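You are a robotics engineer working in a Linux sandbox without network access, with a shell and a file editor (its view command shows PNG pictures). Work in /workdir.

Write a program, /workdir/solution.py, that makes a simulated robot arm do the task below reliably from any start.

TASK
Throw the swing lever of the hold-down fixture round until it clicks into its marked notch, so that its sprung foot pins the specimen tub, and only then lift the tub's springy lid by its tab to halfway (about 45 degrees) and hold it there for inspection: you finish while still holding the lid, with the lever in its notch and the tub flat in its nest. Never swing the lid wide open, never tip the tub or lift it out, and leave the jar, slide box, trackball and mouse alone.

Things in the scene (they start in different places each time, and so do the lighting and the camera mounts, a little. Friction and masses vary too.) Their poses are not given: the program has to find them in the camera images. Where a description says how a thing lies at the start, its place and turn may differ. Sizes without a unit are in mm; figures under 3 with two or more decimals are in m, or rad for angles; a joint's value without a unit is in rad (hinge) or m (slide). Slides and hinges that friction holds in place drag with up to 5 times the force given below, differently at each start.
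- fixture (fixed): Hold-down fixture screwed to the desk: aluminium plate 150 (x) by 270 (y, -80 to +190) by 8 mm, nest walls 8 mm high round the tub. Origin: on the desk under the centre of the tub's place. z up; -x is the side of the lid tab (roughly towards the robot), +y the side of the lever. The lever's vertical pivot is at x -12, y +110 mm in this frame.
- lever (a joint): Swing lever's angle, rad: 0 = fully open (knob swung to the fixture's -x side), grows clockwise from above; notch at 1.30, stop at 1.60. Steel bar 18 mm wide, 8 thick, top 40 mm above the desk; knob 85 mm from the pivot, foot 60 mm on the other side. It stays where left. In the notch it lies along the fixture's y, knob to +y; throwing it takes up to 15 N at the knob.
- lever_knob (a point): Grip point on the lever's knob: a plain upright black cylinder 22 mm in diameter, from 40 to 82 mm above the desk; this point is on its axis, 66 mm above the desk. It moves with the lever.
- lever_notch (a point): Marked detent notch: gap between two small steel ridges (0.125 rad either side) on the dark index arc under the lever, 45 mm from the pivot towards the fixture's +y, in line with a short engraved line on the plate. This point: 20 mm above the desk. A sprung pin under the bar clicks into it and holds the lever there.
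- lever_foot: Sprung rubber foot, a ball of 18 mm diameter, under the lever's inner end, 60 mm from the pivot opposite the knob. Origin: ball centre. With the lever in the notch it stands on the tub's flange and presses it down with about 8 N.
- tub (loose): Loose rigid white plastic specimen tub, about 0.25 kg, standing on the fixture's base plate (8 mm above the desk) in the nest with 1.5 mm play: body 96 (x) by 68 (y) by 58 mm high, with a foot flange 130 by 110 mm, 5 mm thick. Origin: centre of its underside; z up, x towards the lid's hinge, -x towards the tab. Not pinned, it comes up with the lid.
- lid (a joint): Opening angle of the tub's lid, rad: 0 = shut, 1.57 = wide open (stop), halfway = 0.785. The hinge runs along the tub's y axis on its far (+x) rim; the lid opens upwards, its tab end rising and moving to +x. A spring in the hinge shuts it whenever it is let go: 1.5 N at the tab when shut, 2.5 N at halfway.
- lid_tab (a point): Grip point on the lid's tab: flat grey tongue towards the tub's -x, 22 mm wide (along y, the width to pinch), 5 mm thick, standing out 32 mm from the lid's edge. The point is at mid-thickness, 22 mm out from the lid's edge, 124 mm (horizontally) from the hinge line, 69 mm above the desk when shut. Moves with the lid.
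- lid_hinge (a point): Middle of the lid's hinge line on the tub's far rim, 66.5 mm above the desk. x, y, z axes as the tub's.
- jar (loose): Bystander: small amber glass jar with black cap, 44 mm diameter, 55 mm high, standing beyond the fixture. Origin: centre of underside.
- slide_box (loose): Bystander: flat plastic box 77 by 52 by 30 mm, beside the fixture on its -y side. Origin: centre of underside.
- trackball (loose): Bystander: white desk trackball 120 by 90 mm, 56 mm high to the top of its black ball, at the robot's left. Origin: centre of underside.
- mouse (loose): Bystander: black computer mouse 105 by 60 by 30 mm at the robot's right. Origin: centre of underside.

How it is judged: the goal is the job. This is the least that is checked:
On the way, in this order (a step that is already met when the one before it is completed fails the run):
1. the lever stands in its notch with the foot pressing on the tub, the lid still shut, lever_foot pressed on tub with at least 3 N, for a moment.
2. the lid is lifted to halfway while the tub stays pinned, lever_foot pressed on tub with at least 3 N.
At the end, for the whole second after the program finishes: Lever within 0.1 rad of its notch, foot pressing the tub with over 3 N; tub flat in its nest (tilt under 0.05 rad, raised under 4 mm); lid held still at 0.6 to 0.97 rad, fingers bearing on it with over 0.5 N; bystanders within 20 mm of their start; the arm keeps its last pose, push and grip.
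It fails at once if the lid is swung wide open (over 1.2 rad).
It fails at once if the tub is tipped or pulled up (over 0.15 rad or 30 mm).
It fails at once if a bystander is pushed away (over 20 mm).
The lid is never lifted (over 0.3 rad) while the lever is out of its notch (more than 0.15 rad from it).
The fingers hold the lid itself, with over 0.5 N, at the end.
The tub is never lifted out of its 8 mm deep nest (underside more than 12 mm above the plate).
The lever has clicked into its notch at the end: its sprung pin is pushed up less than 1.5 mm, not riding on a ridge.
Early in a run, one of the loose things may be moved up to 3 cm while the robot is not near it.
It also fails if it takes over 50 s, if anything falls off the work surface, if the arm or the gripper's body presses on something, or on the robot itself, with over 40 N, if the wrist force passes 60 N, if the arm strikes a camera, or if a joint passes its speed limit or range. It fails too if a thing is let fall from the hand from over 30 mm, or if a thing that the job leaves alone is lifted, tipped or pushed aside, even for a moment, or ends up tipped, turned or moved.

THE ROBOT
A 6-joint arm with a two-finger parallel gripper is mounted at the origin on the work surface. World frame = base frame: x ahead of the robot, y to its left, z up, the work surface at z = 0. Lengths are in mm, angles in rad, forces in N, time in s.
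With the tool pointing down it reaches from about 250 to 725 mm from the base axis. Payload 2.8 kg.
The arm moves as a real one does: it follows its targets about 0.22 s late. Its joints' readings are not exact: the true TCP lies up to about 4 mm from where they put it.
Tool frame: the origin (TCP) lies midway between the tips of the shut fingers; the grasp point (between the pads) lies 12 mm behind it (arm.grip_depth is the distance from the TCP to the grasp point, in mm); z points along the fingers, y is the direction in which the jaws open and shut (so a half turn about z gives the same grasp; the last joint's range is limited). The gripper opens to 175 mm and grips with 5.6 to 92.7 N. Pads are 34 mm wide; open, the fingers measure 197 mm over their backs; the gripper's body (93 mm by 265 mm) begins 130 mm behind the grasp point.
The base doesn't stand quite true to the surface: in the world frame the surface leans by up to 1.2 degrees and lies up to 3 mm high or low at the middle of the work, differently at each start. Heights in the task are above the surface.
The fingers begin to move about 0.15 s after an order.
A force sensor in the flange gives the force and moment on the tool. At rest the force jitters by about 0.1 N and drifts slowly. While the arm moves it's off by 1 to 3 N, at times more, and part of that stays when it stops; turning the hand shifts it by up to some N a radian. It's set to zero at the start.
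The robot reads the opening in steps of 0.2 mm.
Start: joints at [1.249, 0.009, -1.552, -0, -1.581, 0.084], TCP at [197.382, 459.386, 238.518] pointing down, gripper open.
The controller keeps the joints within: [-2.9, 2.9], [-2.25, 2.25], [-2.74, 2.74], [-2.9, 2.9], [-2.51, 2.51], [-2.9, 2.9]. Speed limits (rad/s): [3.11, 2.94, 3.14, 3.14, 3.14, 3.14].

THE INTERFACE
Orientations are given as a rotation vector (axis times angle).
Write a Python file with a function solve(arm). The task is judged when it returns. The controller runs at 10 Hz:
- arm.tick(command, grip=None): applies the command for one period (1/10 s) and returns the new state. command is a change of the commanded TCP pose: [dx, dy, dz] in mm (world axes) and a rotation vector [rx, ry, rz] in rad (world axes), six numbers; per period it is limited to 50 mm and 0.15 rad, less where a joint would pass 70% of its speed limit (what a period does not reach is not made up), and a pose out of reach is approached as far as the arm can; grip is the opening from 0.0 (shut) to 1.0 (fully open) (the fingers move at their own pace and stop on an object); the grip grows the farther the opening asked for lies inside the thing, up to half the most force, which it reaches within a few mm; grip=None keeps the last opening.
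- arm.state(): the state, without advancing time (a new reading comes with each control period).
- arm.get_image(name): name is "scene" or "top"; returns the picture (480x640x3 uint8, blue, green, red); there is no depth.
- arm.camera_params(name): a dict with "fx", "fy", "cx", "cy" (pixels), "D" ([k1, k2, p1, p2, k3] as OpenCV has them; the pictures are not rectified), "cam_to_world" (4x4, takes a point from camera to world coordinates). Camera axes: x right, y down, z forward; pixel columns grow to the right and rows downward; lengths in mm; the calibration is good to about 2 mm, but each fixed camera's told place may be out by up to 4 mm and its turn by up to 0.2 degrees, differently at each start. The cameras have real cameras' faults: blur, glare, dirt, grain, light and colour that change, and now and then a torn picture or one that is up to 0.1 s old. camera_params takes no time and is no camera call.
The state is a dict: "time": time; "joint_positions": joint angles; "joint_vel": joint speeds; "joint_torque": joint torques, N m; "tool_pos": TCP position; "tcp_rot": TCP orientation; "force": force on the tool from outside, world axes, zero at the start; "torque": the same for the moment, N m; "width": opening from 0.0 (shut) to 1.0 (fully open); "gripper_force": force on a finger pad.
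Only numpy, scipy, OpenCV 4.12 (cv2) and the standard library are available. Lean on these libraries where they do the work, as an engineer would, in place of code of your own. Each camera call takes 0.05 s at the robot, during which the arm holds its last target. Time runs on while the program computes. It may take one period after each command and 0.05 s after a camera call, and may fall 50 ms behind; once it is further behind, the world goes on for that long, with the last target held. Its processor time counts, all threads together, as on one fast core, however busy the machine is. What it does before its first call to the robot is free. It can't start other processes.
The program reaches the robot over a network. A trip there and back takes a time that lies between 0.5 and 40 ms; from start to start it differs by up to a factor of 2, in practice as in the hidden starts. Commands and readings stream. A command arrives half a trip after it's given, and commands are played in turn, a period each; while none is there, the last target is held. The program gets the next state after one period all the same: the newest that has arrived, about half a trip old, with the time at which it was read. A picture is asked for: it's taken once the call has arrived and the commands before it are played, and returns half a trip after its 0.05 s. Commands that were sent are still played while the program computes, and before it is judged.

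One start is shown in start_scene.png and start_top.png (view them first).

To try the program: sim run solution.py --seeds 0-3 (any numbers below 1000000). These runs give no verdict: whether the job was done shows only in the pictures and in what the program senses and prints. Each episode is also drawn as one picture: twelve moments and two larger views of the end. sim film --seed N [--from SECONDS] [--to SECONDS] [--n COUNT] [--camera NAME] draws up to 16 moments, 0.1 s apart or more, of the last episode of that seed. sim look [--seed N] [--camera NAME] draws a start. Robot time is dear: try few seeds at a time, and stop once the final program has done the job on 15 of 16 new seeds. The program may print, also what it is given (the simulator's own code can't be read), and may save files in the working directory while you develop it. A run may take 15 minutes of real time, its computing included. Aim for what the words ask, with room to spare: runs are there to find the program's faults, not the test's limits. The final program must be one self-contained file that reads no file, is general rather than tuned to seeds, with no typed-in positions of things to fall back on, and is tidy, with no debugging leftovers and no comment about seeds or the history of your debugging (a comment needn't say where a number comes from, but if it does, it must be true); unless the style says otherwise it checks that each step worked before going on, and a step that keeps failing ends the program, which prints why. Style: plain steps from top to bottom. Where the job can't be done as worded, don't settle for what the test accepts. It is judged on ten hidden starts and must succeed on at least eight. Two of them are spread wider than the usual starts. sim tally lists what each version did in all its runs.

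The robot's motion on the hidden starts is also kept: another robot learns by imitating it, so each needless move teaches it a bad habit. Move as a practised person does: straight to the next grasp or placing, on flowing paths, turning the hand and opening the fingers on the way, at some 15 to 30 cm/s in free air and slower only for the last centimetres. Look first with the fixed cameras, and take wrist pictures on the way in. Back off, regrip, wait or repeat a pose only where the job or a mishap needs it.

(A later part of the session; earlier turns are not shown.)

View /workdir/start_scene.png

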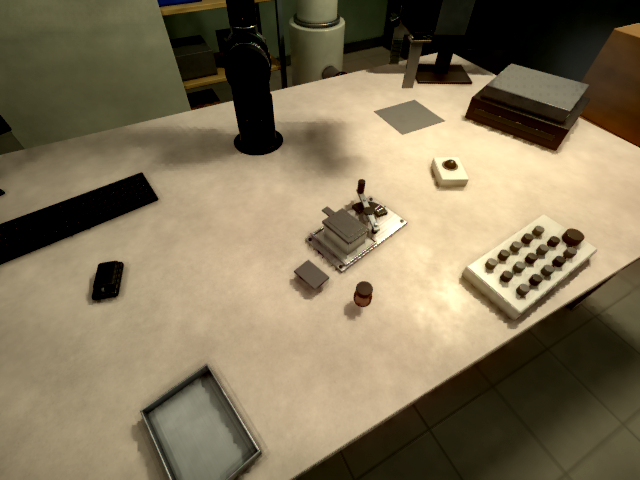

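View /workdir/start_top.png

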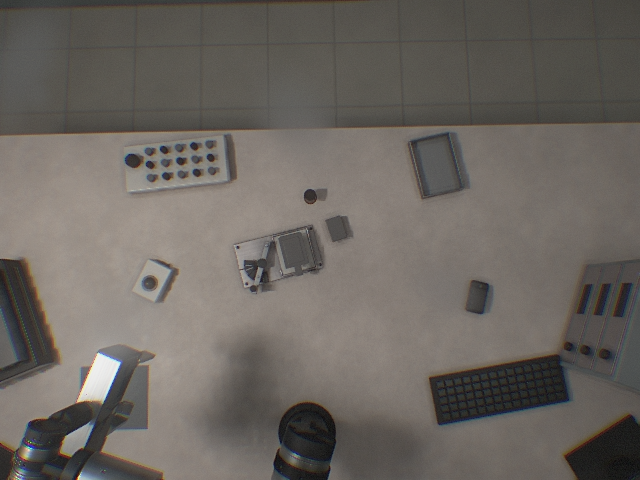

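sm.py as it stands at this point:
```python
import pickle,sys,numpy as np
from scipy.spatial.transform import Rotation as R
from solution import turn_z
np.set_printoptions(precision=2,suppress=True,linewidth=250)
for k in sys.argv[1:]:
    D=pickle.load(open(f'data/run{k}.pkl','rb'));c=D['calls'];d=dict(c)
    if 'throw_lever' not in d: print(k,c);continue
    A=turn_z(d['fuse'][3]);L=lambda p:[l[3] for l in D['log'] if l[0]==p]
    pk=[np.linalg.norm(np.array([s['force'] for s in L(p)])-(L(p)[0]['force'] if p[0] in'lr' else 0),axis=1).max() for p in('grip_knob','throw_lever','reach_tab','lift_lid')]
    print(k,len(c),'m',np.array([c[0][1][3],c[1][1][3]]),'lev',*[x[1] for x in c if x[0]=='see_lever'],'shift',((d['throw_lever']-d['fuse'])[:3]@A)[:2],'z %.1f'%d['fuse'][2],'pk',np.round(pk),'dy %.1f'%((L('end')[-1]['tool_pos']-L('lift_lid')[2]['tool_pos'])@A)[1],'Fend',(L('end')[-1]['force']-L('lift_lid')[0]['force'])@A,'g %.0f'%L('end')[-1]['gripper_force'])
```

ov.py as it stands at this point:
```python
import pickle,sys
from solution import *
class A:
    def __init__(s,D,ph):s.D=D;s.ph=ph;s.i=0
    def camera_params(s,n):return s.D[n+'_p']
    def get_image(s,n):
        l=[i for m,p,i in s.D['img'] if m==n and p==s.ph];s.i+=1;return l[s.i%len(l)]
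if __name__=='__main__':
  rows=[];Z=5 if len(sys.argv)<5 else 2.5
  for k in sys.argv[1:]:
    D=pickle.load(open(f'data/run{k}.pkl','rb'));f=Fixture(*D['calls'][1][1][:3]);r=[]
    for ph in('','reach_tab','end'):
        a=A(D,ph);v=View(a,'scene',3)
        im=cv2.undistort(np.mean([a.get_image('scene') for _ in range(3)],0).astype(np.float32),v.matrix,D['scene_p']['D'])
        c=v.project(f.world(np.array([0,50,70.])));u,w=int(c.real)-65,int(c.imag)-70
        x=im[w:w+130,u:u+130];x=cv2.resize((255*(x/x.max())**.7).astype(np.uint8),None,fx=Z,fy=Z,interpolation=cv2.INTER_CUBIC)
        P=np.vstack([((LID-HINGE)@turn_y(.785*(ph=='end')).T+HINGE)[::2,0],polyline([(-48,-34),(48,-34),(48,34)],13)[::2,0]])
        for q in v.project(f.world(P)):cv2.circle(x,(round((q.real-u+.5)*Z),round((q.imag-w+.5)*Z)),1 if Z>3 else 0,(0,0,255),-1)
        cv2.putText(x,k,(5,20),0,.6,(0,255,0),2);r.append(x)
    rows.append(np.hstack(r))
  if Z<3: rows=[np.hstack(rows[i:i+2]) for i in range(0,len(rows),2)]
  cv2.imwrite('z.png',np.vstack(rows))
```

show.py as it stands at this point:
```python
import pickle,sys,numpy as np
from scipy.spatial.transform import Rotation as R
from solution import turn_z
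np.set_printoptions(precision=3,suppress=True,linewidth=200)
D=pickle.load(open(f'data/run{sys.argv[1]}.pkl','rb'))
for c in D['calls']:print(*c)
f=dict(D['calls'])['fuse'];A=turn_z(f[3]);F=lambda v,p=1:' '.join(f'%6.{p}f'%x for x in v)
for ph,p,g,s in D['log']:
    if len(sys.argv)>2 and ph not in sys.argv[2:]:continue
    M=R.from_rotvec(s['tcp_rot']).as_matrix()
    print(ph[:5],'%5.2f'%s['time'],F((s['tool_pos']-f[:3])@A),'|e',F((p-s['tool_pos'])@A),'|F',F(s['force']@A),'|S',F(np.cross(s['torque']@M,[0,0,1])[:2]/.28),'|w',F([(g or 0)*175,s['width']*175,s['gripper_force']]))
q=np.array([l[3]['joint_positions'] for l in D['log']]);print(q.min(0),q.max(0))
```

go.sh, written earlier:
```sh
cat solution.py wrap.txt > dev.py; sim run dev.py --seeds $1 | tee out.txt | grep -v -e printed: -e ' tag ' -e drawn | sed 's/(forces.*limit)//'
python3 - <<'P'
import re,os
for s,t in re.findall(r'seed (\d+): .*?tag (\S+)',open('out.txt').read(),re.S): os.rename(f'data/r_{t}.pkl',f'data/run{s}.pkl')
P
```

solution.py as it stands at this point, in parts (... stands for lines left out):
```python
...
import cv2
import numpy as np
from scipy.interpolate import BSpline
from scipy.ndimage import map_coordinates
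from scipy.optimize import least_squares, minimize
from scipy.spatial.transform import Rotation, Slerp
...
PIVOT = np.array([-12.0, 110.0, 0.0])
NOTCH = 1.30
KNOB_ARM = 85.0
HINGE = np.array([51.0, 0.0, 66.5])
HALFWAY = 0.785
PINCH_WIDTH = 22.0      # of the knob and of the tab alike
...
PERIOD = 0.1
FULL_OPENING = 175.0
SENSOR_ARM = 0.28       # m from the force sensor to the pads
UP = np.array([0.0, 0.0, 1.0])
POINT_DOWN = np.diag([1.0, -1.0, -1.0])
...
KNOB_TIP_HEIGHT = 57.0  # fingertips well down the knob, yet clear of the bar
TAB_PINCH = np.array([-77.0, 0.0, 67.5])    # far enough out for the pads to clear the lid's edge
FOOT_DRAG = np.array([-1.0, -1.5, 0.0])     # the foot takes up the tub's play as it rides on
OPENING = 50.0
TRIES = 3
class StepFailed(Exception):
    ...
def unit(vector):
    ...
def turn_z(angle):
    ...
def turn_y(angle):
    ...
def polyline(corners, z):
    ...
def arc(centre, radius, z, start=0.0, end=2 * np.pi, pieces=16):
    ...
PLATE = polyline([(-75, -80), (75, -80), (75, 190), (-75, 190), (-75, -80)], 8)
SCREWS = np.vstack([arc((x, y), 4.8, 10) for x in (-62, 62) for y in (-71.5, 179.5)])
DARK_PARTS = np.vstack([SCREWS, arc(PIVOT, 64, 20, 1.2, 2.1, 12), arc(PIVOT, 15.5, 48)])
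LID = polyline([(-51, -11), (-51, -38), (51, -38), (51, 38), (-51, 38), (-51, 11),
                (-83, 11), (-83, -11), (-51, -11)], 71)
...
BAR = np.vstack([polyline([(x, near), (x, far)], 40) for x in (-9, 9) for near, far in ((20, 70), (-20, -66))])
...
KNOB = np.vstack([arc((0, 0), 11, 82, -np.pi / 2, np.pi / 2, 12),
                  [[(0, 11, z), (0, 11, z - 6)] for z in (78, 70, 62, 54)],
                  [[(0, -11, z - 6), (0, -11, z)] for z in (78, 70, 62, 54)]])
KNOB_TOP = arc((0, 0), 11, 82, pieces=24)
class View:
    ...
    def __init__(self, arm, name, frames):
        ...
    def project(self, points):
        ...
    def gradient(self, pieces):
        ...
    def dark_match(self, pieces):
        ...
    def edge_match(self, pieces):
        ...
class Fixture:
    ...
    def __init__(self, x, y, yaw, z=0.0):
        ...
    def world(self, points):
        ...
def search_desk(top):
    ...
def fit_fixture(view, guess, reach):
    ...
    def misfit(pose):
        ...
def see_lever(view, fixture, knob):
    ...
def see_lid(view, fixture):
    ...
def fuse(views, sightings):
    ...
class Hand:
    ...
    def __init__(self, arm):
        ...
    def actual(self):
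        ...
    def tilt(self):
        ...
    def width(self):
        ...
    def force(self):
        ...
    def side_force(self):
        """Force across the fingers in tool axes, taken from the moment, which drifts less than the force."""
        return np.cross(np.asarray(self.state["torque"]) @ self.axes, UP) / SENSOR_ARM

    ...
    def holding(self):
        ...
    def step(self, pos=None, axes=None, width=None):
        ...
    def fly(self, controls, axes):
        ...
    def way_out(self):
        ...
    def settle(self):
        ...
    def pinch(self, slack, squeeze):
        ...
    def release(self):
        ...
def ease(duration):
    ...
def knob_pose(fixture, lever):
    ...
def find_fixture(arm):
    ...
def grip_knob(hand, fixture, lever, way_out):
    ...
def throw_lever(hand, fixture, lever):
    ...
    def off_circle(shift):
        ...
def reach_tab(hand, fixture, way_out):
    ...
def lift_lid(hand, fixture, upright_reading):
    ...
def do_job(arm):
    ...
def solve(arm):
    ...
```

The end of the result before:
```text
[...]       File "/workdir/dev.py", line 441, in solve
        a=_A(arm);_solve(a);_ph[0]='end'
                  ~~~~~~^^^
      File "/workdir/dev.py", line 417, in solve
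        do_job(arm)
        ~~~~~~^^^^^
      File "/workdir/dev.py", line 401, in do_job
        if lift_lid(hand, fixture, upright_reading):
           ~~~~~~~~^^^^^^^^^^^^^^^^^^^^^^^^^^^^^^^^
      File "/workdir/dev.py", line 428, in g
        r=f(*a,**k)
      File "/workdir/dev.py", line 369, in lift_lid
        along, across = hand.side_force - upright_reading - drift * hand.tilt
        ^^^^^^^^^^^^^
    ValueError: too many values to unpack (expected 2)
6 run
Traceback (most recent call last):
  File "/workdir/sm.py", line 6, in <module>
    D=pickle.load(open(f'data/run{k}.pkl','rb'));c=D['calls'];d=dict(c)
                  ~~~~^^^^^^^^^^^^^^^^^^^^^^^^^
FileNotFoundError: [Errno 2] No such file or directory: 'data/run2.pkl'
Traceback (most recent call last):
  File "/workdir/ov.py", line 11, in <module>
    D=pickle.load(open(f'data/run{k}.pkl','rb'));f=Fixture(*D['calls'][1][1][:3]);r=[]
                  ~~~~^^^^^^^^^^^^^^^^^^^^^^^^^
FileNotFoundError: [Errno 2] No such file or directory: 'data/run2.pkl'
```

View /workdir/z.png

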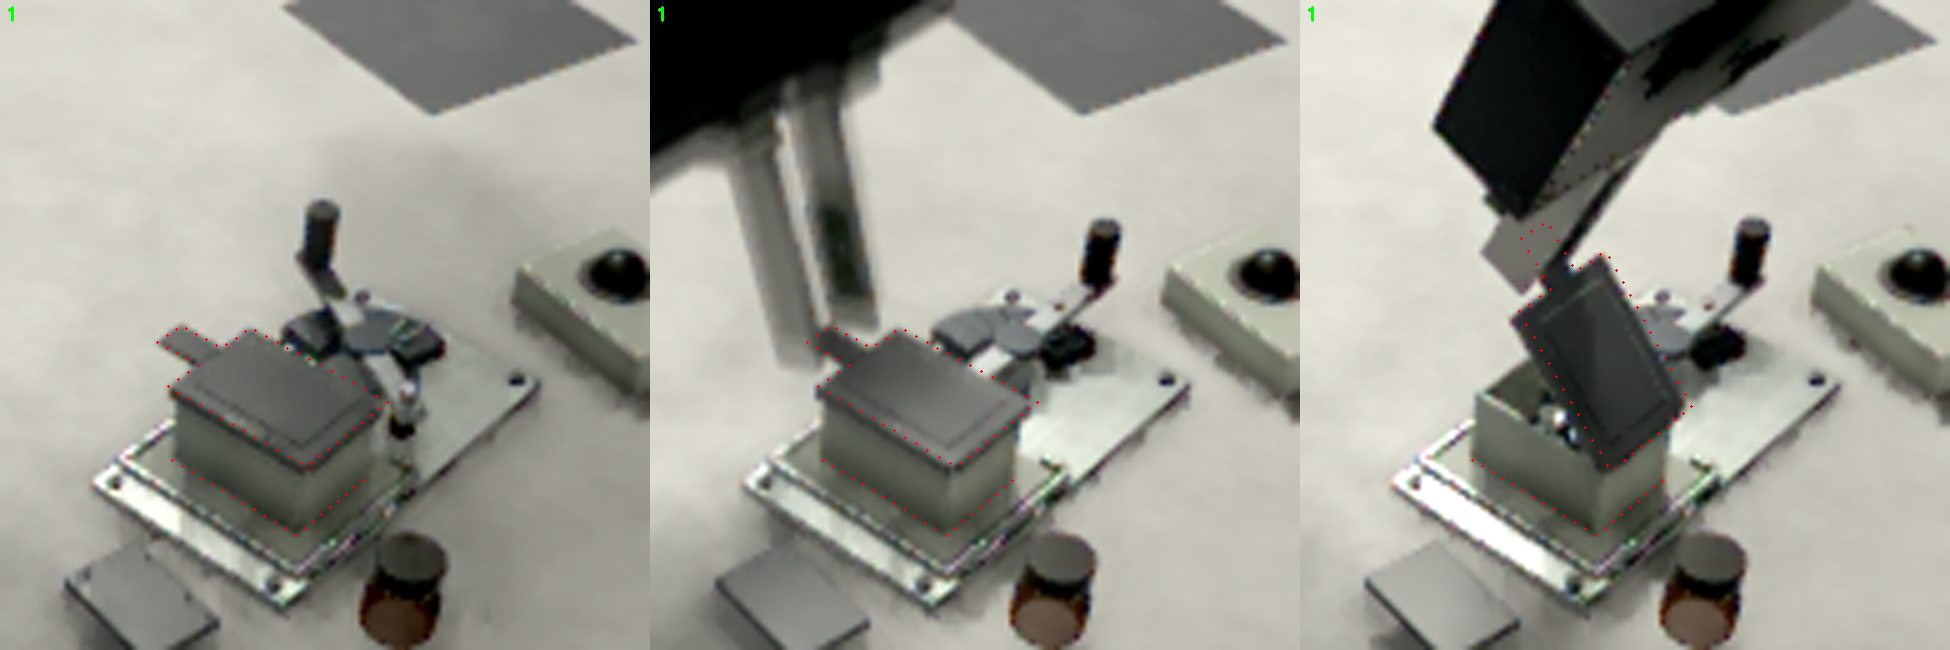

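```bash
cd /workdir; sed -i 's|self.axes, UP) / SENSOR_ARM|self.axes, UP)[:2] / SENSOR_ARM|' solution.py; bash go.sh 2-3; python3 sm.py 2 3; python3 ov.py 2 3; python3 show.py 2 | tail -n +28
```

View /workdir/z.png

```text
seed 2: ran (17.57 s, 0.72 s of it while the program computed)
  peaks : {'wrist_N': 23.91, 'joint_speed': 0.34}
    Holding the lid at 0.74 rad, with the lever at 1.30 rad.
seed 3: ran (17.26 s, 0.72 s of it while the program computed)
  peaks : {'wrist_N': 22.12, 'joint_speed': 0.29}
    Holding the lid at 0.76 rad, with the lever at 1.28 rad.
2 run
2 8 m [1.82 1.73] lev [0.13 2.27] [0.16 2.46] [1.3 2.4] shift [-4.82  2.16] z 1.5 pk [26. 23.  4.  7.] dy -1.4 Fend [ 3.62  3.15 -6.05] g 27
3 8 m [2.   1.47] lev [0.31 2.13] [0.33 2.3 ] [1.28 2.28] shift [-1.92  5.72] z -0.6 pk [21. 21.  3.  9.] dy -0.1 Fend [ 3.58  0.85 -7.77] g 27
grip_  3.01 -288.7  258.8  176.9 |e   50.4  -28.5  -13.5 |F   -0.9   -0.9   -0.3 |S   -0.0    0.0 |w   50.0   50.1    0.0
grip_  3.11 -265.5  245.4  171.4 |e   49.6  -28.0  -13.9 |F   -0.0    0.2    0.2 |S   -0.0    0.0 |w   50.0   50.1    0.0
grip_  3.21 -242.7  232.2  165.7 |e   48.5  -27.3  -14.2 |F   -0.3   -1.5   -0.1 |S    0.0    0.1 |w   50.0   50.1    0.0
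grip_  3.31 -220.3  219.2  159.9 |e   47.0  -26.3  -14.5 |F    0.6   -2.0    0.7 |S    0.0    0.1 |w   50.0   50.1    0.0
grip_  3.41 -198.6  206.6  154.0 |e   45.1  -25.1  -14.9 |F   -1.0   -0.2    0.9 |S   -0.0    0.0 |w   50.0   50.1    0.0
grip_  3.51 -177.8  194.5  148.0 |e   42.8  -23.6  -15.3 |F    0.5   -0.1    0.5 |S   -0.0    0.0 |w   50.0   50.1    0.0
grip_  3.61 -158.0  183.0  141.8 |e   40.0  -21.9  -15.8 |F   -0.4   -1.0    0.1 |S    0.0    0.1 |w   50.0   50.1    0.0
grip_  3.71 -139.4  172.1  135.3 |e   36.6  -19.8  -16.9 |F   -0.1   -1.4    0.2 |S    0.1    0.1 |w   50.0   50.1    0.0
grip_  3.81 -122.3  162.2  128.4 |e   31.5  -16.7  -20.0 |F   -1.1    0.4    1.0 |S   -0.0    0.2 |w   50.0   50.1    0.0
grip_  3.91 -107.3  153.5  120.4 |e   17.7   -8.7  -26.6 |F    0.0    0.2    1.9 |S   -0.1    0.5 |w   50.0   50.1    0.0
grip_  4.01  -96.9  147.6  109.4 |e    7.3   -2.9  -28.4 |F    2.0   -0.5    0.2 |S   -0.1    0.6 |w   50.0   50.1    0.0
grip_  4.11  -91.3  146.0   97.6 |e    1.7   -1.3  -26.8 |F    0.6   -1.1    1.2 |S    0.0    0.4 |w   50.0   50.1    0.0
grip_  4.21  -89.6  145.8   85.9 |e   -0.0   -1.1  -22.6 |F   -0.5    0.1    0.5 |S    0.0    0.1 |w   50.0   50.1    0.0
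grip_  4.31  -89.7  145.6   75.1 |e    0.1   -0.9  -16.5 |F    0.6   -0.5   -0.3 |S   -0.0   -0.0 |w   50.0   50.1    0.0
grip_  4.41  -89.7  145.4   67.1 |e    0.2   -0.7  -10.1 |F    0.2   -0.2   -0.0 |S   -0.0    0.0 |w   50.0   50.1    0.0
grip_  4.51  -89.6  145.2   62.0 |e    0.1   -0.5   -5.0 |F   -1.3   -0.3    0.3 |S    0.1    0.0 |w    0.0   50.1    0.0
grip_  4.61  -89.5  145.1   59.5 |e   -0.1   -0.4   -2.5 |F    0.4   -0.9    0.4 |S    0.0   -0.0 |w    0.0   50.1    0.0
grip_  4.71  -89.3  145.2   58.7 |e   -0.3   -0.4   -1.7 |F    0.5   -1.0    0.8 |S   -0.0    0.0 |w    0.0   50.1    0.0
grip_  4.81  -89.3  145.2   58.3 |e   -0.3   -0.5   -1.3 |F    0.8   -0.2   -0.0 |S    0.0    0.0 |w   35.8   50.1    0.0
grip_  4.91  -89.3  145.1   58.0 |e   -0.3   -0.4   -1.0 |F    0.8   -0.6    0.3 |S   -0.0   -0.0 |w   33.6   46.0    0.0
grip_  5.01  -89.4  145.1   57.9 |e   -0.2   -0.4   -0.9 |F    0.9   -0.6    0.1 |S   -0.1   -0.0 |w   31.4   35.7    0.0
grip_  5.11  -89.4  145.1   57.8 |e   -0.1   -0.4   -0.8 |F    1.1   -0.6    0.4 |S    0.0   -0.6 |w   29.2   32.6    0.6
grip_  5.21  -90.3  145.6   57.5 |e    0.7   -0.9   -0.5 |F  -10.5   -0.1   10.1 |S   -3.0  -10.0 |w   27.0   30.3    4.9
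grip_  5.31  -91.3  146.0   57.5 |e    1.0   -1.0   -0.5 |F  -14.2    3.4   13.1 |S   -1.9  -14.6 |w   26.0   28.3    7.2
grip_  5.41  -92.0  146.3   57.4 |e    0.8   -0.9   -0.4 |F  -16.7    5.3   19.3 |S   -1.2  -17.5 |w   25.3   26.8    8.6
grip_  5.51  -92.5  146.4   56.9 |e    0.2   -0.4    0.1 |F  -12.4    7.4   14.0 |S    2.7  -14.3 |w   24.6   25.9    7.1
grip_  5.61  -93.1  146.0   55.9 |e   -0.1    0.4    1.1 |F   -6.8    4.9    8.1 |S    2.4   -8.6 |w   23.9   25.1    4.3
grip_  5.71  -93.7  145.9   55.2 |e   -0.1    0.7    1.8 |F   -3.1    3.0    5.4 |S    2.2   -5.2 |w   22.7   24.4    2.6
grip_  5.81  -94.2  146.0   55.0 |e    0.1    0.8    2.0 |F   -2.8    2.7    3.7 |S    2.3   -4.1 |w   21.0   23.3    2.1
grip_  5.91  -94.8  146.3   55.1 |e    0.4    0.6    1.9 |F   -2.5    2.1   -3.3 |S    1.3   -2.0 |w   19.1   21.8    6.6
grip_  6.01  -94.7  146.2   55.2 |e    0.2    0.7    1.8 |F    0.4    1.3  -10.2 |S    1.8   -0.5 |w   19.0   21.4   46.4
throw  6.11  -94.7  146.2   55.2 |e    0.3    0.7   -0.2 |F    2.8    0.4  -16.5 |S    1.6    1.5 |w    0.0   21.4   46.4
throw  6.21  -94.7  146.3   55.2 |e    1.1    2.5   -0.4 |F    2.7   -1.1  -14.9 |S    0.5    1.6 |w    0.0   21.4   46.4
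throw  6.31  -94.7  146.3   55.2 |e    2.5    5.2   -0.7 |F    4.4   -4.3  -17.9 |S   -1.1    2.9 |w    0.0   21.4   46.4
throw  6.41  -94.0  147.8   55.3 |e    3.9    7.4   -1.0 |F    5.8   -4.1  -21.8 |S   -0.0    4.7 |w    0.0   21.4   46.5
throw  6.51  -92.5  150.7   55.3 |e    5.2    8.9   -1.3 |F   -1.9   -3.4  -14.1 |S   -1.9   -2.6 |w    0.0   21.4   46.5
throw  6.61  -90.5  154.4   55.3 |e    6.7    9.8   -1.5 |F   -2.8   -3.7  -13.3 |S   -3.1   -2.5 |w    0.0   21.4   46.5
throw  6.71  -87.9  158.6   55.3 |e    8.2   10.5   -1.7 |F   -2.4   -2.1  -11.4 |S   -3.0   -4.3 |w    0.0   21.4   46.5
throw  6.81  -84.6  163.3   55.3 |e    9.8   10.7   -1.9 |F   -3.3   -1.1   -6.7 |S   -3.2   -5.0 |w    0.0   21.4   46.6
throw  6.91  -80.6  168.3   55.4 |e   11.2   10.5   -2.1 |F   -6.8   -1.6   -6.5 |S   -3.7   -5.8 |w    0.0   21.4   46.6
throw  7.01  -76.0  173.2   55.4 |e   12.4    9.9   -2.2 |F   -5.5   -1.9   -5.0 |S   -4.3   -6.0 |w    0.0   21.4   46.6
throw  7.11  -70.7  177.9   55.5 |e   13.4    8.9   -2.3 |F   -6.3   -1.1   -3.7 |S   -4.9   -5.9 |w    0.0   21.4   46.6
throw  7.21  -64.9  182.2   55.5 |e   14.0    7.7   -2.4 |F   -6.8   -1.7   -3.1 |S   -5.6   -5.6 |w    0.0   21.4   46.6
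throw  7.31  -58.9  186.0   55.5 |e   14.4    6.5   -2.5 |F   -7.6   -2.6   -2.4 |S   -6.6   -5.1 |w    0.0   21.4   46.7
throw  7.41  -53.0  189.0   55.5 |e   14.7    5.2   -2.5 |F   -8.1   -5.0   -1.2 |S   -7.9   -3.4 |w    0.0   21.4   46.7
throw  7.51  -46.7  191.8   55.5 |e   14.1    3.8   -2.6 |F   -5.1   -9.8   -2.5 |S   -7.7    2.8 |w    0.0   21.4   46.7
throw  7.61  -40.8  193.7   55.5 |e   13.1    2.7   -2.6 |F   -4.6  -13.3   -0.3 |S   -7.4    6.3 |w    0.0   21.4   46.8
throw  7.71  -35.6  195.1   55.5 |e   12.2    1.8   -2.6 |F   -7.6  -13.2   -0.0 |S   -8.7    6.2 |w    0.0   21.4   46.8
throw  7.81  -30.5  196.1   55.5 |e   10.2    1.0   -2.6 |F   -7.6  -14.5    0.2 |S   -7.4    7.4 |w    0.0   21.4   46.9
throw  7.91  -26.1  196.7   55.5 |e    7.9    0.5   -2.6 |F   -6.6  -14.6    0.1 |S   -6.5    7.7 |w    0.0   21.4   46.9
throw  8.01  -22.7  197.0   55.5 |e    5.2    0.2   -2.6 |F   -5.7  -13.5    0.9 |S   -6.1    7.9 |w    0.0   21.4   46.8
throw  8.11  -20.5  197.1   55.5 |e    3.0    0.1   -2.6 |F   -5.2  -13.6    1.2 |S   -5.4    8.2 |w    0.0   21.4   46.8
throw  8.21  -19.4  197.1   55.5 |e    1.9    0.0   -2.6 |F   -5.8  -13.6   -0.9 |S   -4.9    8.4 |w    0.0   21.4   46.8
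throw  8.31  -19.0  197.1   55.5 |e    1.5    0.0   -2.6 |F   -6.6  -13.3   -1.4 |S   -5.4    8.2 |w    0.0   21.4   46.8
throw  8.41  -18.8  197.1   55.5 |e    1.3    0.0   -2.6 |F   -4.7  -13.3   -1.8 |S   -4.2    8.0 |w    0.0   21.4   46.8
throw  8.51  -18.7  197.1   55.5 |e    1.2    0.0   -2.6 |F   -5.2  -13.8   -2.0 |S   -4.7    8.2 |w    0.0   21.4   46.8
throw  8.61  -18.7  197.1   55.5 |e    1.2    0.0   -2.6 |F   -5.2  -14.0   -1.8 |S   -4.8    8.3 |w    0.0   21.4   46.8
throw  8.71  -18.7  197.1   55.5 |e    1.2    0.0   -2.7 |F   -5.3  -13.9   -1.7 |S   -4.8    8.3 |w    0.0   21.4   46.8
throw  8.81  -18.7  197.1   55.5 |e    1.2    0.0   -2.7 |F   -5.0  -14.2   -1.3 |S   -4.8    8.3 |w    0.0   21.4   46.8
throw  8.91  -18.7  197.1   55.5 |e    1.2    0.0   -2.7 |F   -5.4  -13.7   -1.3 |S   -4.8    8.3 |w    0.0   21.4   46.8
throw  9.01  -18.7  197.1   55.5 |e    1.2    0.0   -2.7 |F   -5.4  -13.8   -1.1 |S   -4.9    8.2 |w    0.0   21.4   46.8
throw  9.11  -18.7  197.1   55.5 |e    1.2    0.0   -2.8 |F   -5.5  -13.8   -1.2 |S   -4.9    8.2 |w    0.0   21.4   46.8
throw  9.21  -18.7  197.1   55.5 |e    1.2    0.0   -2.8 |F   -5.3  -13.9   -1.0 |S   -4.9    8.3 |w    0.0   21.4   46.8
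throw  9.31  -18.7  197.1   55.5 |e    1.2    0.0   -2.8 |F   -5.2  -13.7   -1.0 |S   -4.9    8.2 |w    0.0   21.4   46.8
throw  9.41  -18.7  197.1   55.5 |e    1.2    0.0   -2.8 |F   -5.5  -13.9   -1.0 |S   -4.9    8.3 |w    0.0   21.4   46.8
throw  9.51  -18.7  197.1   55.5 |e    1.2    0.0   -2.8 |F   -5.2  -13.8   -0.7 |S   -4.9    8.2 |w    0.0   21.4   46.8
throw  9.61  -18.7  197.1   55.5 |e    1.2    0.0   -2.8 |F   -5.4  -13.6   -0.7 |S   -4.9    8.3 |w   50.0   21.4   46.8
throw  9.71  -18.3  197.6   55.7 |e    0.8   -0.4   -3.0 |F   -3.0    0.3    0.1 |S   -0.8   -1.1 |w   50.0   25.7    0.0
throw  9.81  -17.3  198.0   56.4 |e   -0.3   -0.9   -3.7 |F   -2.0   -1.2   -0.1 |S    0.0   -0.2 |w   50.0   44.5    0.0
reach  9.91  -17.3  198.4   55.6 |e   -1.6   -1.3   -1.0 |F   -1.4   -2.5   -1.3 |S   -0.0   -0.1 |w   50.0   49.3    0.0
reach 10.01  -17.0  198.8   55.3 |e   -5.8   -1.6    5.0 |F   -1.0   -1.5    0.5 |S    0.3   -0.2 |w   50.0   49.9    0.0
reach 10.11  -19.2  197.7   54.8 |e   -9.8   -0.6   14.2 |F    0.0   -2.3   -1.6 |S    0.3    0.0 |w   50.0   50.1    0.0
reach 10.21  -23.4  196.3   59.3 |e  -13.7    0.9   21.3 |F   -0.5   -2.0   -1.2 |S    0.1    0.2 |w   50.0   50.1    0.0
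reach 10.31  -28.8  196.2   68.4 |e  -17.9   -6.8   23.1 |F    0.8   -1.3   -1.4 |S   -0.1   -0.2 |w   50.0   50.1    0.0
reach 10.41  -36.1  194.3   78.9 |e  -19.3  -20.9   19.2 |F   -0.6   -0.6   -0.3 |S   -0.3   -0.5 |w   50.0   50.1    0.0
reach 10.51  -44.5  187.0   88.8 |e  -18.9  -32.6   13.6 |F   -0.8    0.5    0.6 |S   -0.5   -0.5 |w   50.0   50.1    0.0
reach 10.61  -53.3  174.8   96.5 |e  -17.4  -41.5    8.7 |F   -0.7   -0.4   -0.8 |S   -0.9   -0.5 |w   50.0   50.1    0.0
reach 10.71  -61.7  158.3  102.0 |e  -16.1  -47.1    5.3 |F   -0.2    1.4   -0.1 |S   -1.1   -0.3 |w   50.0   50.1    0.0
reach 10.81  -69.2  138.3  105.6 |e  -15.3  -49.5    2.9 |F   -1.0   -0.8   -0.3 |S   -1.5   -0.2 |w   50.0   50.1    0.0
reach 10.91  -76.3  116.7  108.0 |e  -14.4  -50.3    1.0 |F   -1.3   -1.6    0.8 |S   -1.7   -0.1 |w   50.0   50.1    0.0
reach 11.01  -83.0   94.5  109.5 |e  -13.1  -49.9   -1.0 |F   -0.9   -1.6    0.9 |S   -2.0    0.0 |w   50.0   50.1    0.0
reach 11.11  -89.2   72.3  110.2 |e  -11.1  -48.3   -3.8 |F   -3.6   -1.0    1.2 |S   -2.3    0.1 |w   50.0   50.1    0.0
reach 11.21  -94.4   50.8  109.7 |e   -7.0  -44.9   -9.4 |F   -1.2   -2.1    1.7 |S   -2.7    0.1 |w   50.0   50.1    0.0
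reach 11.31  -97.7   30.7  107.2 |e    3.2  -30.0  -20.4 |F   -3.3   -3.4    0.8 |S   -3.1    0.3 |w   50.0   50.1    0.0
reach 11.41  -96.8   15.3  101.0 |e    9.6  -14.6  -26.2 |F   -1.6   -3.2    1.9 |S   -3.2    0.6 |w   50.0   50.1    0.0
reach 11.51  -92.6    6.9   90.5 |e   11.0   -6.3  -24.9 |F   -1.4   -1.6   -1.1 |S   -3.4    0.3 |w   50.0   50.1    0.0
reach 11.61  -87.1    3.8   80.6 |e    9.0   -3.1  -20.9 |F   -2.2   -1.4   -0.4 |S   -3.6    0.1 |w   50.0   50.1    0.0
reach 11.71  -82.4    2.8   71.8 |e    5.6   -2.2  -14.1 |F   -1.2   -1.4    0.0 |S   -3.6   -0.0 |w   50.0   50.1    0.0
reach 12.00  -76.9    2.0   60.5 |e    0.1   -1.3   -2.8 |F   -1.0   -1.6    0.4 |S   -3.7    0.0 |w    0.0   50.1    0.0
reach 12.10  -76.6    1.6   59.7 |e   -0.3   -1.0   -2.1 |F   -1.2   -1.4   -0.4 |S   -3.7   -0.1 |w    0.0   50.1    0.0
lift_ 12.20  -76.5    1.4   59.2 |e   -0.4   -0.7   -1.5 |F   -1.4   -1.4   -0.3 |S   -3.7   -0.0 |w   28.8   50.1    0.0
lift_ 12.30  -76.6    1.2   58.8 |e   -0.3   -0.5   -1.2 |F   -1.1   -1.3   -0.0 |S   -3.7   -0.0 |w   26.6   46.0    0.0
lift_ 12.40  -76.6    1.1   58.6 |e   -0.2   -0.4   -0.9 |F   -1.1   -1.4    0.2 |S   -3.7   -0.0 |w   24.4   30.1    0.0
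lift_ 12.50  -76.7    1.0   58.5 |e   -0.2   -0.4   -0.8 |F   -1.0   -1.8   -0.3 |S   -3.7   -0.0 |w   22.2   25.7    0.0
lift_ 12.60  -76.7    0.9   58.4 |e   -0.1   -0.2   -0.7 |F   -1.9   -5.8   -0.1 |S   -3.8    3.8 |w   21.0   23.3    2.0
lift_ 12.70  -76.7    0.4   58.3 |e   -0.1    0.0   -0.7 |F   -3.1   -7.1    2.5 |S   -4.3    4.6 |w   21.0   21.8   17.3
lift_ 12.80  -76.7    0.2   58.3 |e   -0.0   -0.1    0.2 |F   -3.5   -4.6    1.6 |S   -4.6    2.9 |w    0.0   21.6   27.2
lift_ 12.90  -76.7    0.1   58.0 |e   -0.0   -0.3    2.9 |F   -3.3   -4.3    3.9 |S   -2.6    2.8 |w    0.0   21.6   27.4
lift_ 13.00  -76.8    0.1   59.0 |e    0.2   -0.5    5.7 |F    2.5   -3.8   -2.1 |S   -0.8    2.1 |w    0.0   21.6   27.3
lift_ 13.10  -76.9   -0.1   61.4 |e    0.6   -0.5    8.3 |F   -0.1   -1.1   -1.5 |S   -3.0   -0.6 |w    0.0   21.6   27.3
lift_ 13.20  -76.9   -0.3   64.7 |e    1.1   -0.3   10.9 |F   -3.0    0.9   -2.5 |S   -4.2   -2.7 |w    0.0   21.6   27.3
lift_ 13.30  -76.7   -0.4   69.1 |e    1.8   -0.1   13.2 |F   -5.3    3.0   -1.0 |S   -5.5   -4.4 |w    0.0   21.6   27.3
lift_ 13.40  -76.3   -0.4   74.6 |e    2.6    0.2   14.9 |F   -5.7    2.1   -0.7 |S   -6.1   -4.5 |w    0.0   21.6   27.4
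lift_ 13.50  -75.5   -0.4   81.0 |e    3.4    0.4   16.0 |F   -6.1    1.5   -0.2 |S   -6.0   -3.7 |w    0.0   21.6   27.4
lift_ 13.60  -74.2   -0.3   88.1 |e    4.4    0.5   16.5 |F   -6.0   -0.0   -0.6 |S   -5.4   -2.4 |w    0.0   21.6   27.4
lift_ 13.70  -72.4   -0.3   95.6 |e    5.2    0.5   16.4 |F   -5.5   -2.4   -0.8 |S   -4.6   -1.2 |w    0.0   21.6   27.4
lift_ 13.80  -70.0   -0.3  103.1 |e    5.9    0.5   15.9 |F   -4.4   -2.7   -0.8 |S   -3.6   -0.1 |w    0.0   21.6   27.4
lift_ 13.90  -67.1   -0.2  110.5 |e    6.4    0.4   15.0 |F   -3.3   -1.9   -0.5 |S   -2.6    0.5 |w    0.0   21.6   27.4
lift_ 14.00  -63.9   -0.1  117.5 |e    6.7    0.2   13.7 |F   -4.0   -3.9   -1.4 |S   -1.8    0.7 |w    0.0   21.6   27.4
lift_ 14.10  -60.4   -0.0  123.9 |e    6.6    0.0   12.2 |F   -2.1   -2.7   -1.4 |S   -1.1    1.0 |w    0.0   21.6   27.4
lift_ 14.20  -57.0   -0.0  129.5 |e    6.2   -0.1   10.5 |F   -3.4   -2.7   -0.9 |S   -0.6    1.1 |w    0.0   21.6   27.4
lift_ 14.30  -53.7   -0.1  134.3 |e    5.3   -0.2    8.7 |F   -2.7   -0.9   -0.0 |S   -0.4    1.1 |w    0.0   21.6   27.4
lift_ 14.40  -50.9   -0.1  138.0 |e    4.1   -0.3    6.7 |F   -3.0   -2.5   -0.0 |S   -0.6    0.8 |w    0.0   21.6   27.4
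lift_ 14.50  -48.7   -0.2  140.7 |e    2.5   -0.3    4.6 |F   -3.8   -2.8    0.7 |S   -0.8    0.7 |w    0.0   21.6   27.5
lift_ 14.60  -47.3   -0.4  142.3 |e    1.2   -0.2    3.0 |F   -4.1   -1.1    2.3 |S   -1.0    0.5 |w    0.0   21.6   27.5
lift_ 14.70  -46.5   -0.4  143.2 |e    0.3   -0.3    2.1 |F   -2.4   -2.5   -0.4 |S    0.7    0.2 |w    0.0   21.6   27.5
lift_ 14.80  -45.7   -0.2  144.2 |e   -0.4   -0.6    1.0 |F   -1.0   -1.6   -4.6 |S    4.0   -0.3 |w    0.0   21.6   27.4
end 15.18  -45.6   -0.1  145.7 |e   -0.5   -0.7   -0.5 |F    1.3    0.6   -7.4 |S    7.0   -1.5 |w    0.0   21.6   27.3
end 15.28  -45.6   -0.1  145.7 |e   -0.4   -0.7   -0.6 |F    1.8    0.6   -7.4 |S    7.1   -1.7 |w    0.0   21.6   27.3
end 15.38  -45.7   -0.1  145.7 |e   -0.3   -0.7   -0.6 |F    2.0    1.3   -7.2 |S    7.3   -1.9 |w    0.0   21.6   27.3
end 15.47  -45.8   -0.2  145.8 |e   -0.3   -0.6   -0.6 |F    2.1    1.2   -6.3 |S    7.4   -2.1 |w    0.0   21.6   27.3
end 15.57  -45.8   -0.2  145.8 |e   -0.2   -0.6   -0.6 |F    2.0    1.5   -6.6 |S    7.4   -2.2 |w    0.0   21.6   27.3
end 15.68  -45.9   -0.2  145.8 |e   -0.2   -0.6   -0.6 |F    2.5    1.7   -6.5 |S    7.4   -2.2 |w    0.0   21.6   27.3
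end 15.78  -45.9   -0.3  145.8 |e   -0.2   -0.5   -0.6 |F    2.4    1.5   -6.9 |S    7.5   -2.3 |w    0.0   21.6   27.3
end 15.88  -45.9   -0.3  145.8 |e   -0.1   -0.5   -0.6 |F    1.9    1.6   -6.7 |S    7.6   -2.3 |w    0.0   21.6   27.3
end 15.97  -45.9   -0.3  145.8 |e   -0.1   -0.5   -0.6 |F    2.2    1.6   -6.7 |S    7.6   -2.3 |w    0.0   21.6   27.3
end 16.07  -45.9   -0.3  145.8 |e   -0.1   -0.5   -0.6 |F    2.2    1.8   -6.3 |S    7.6   -2.4 |w    0.0   21.6   27.3
[-0.092 -0.237 -2.273 -0.288 -1.758 -0.732] [ 1.249  0.65  -0.97   0.038 -0.56   0.498]
```

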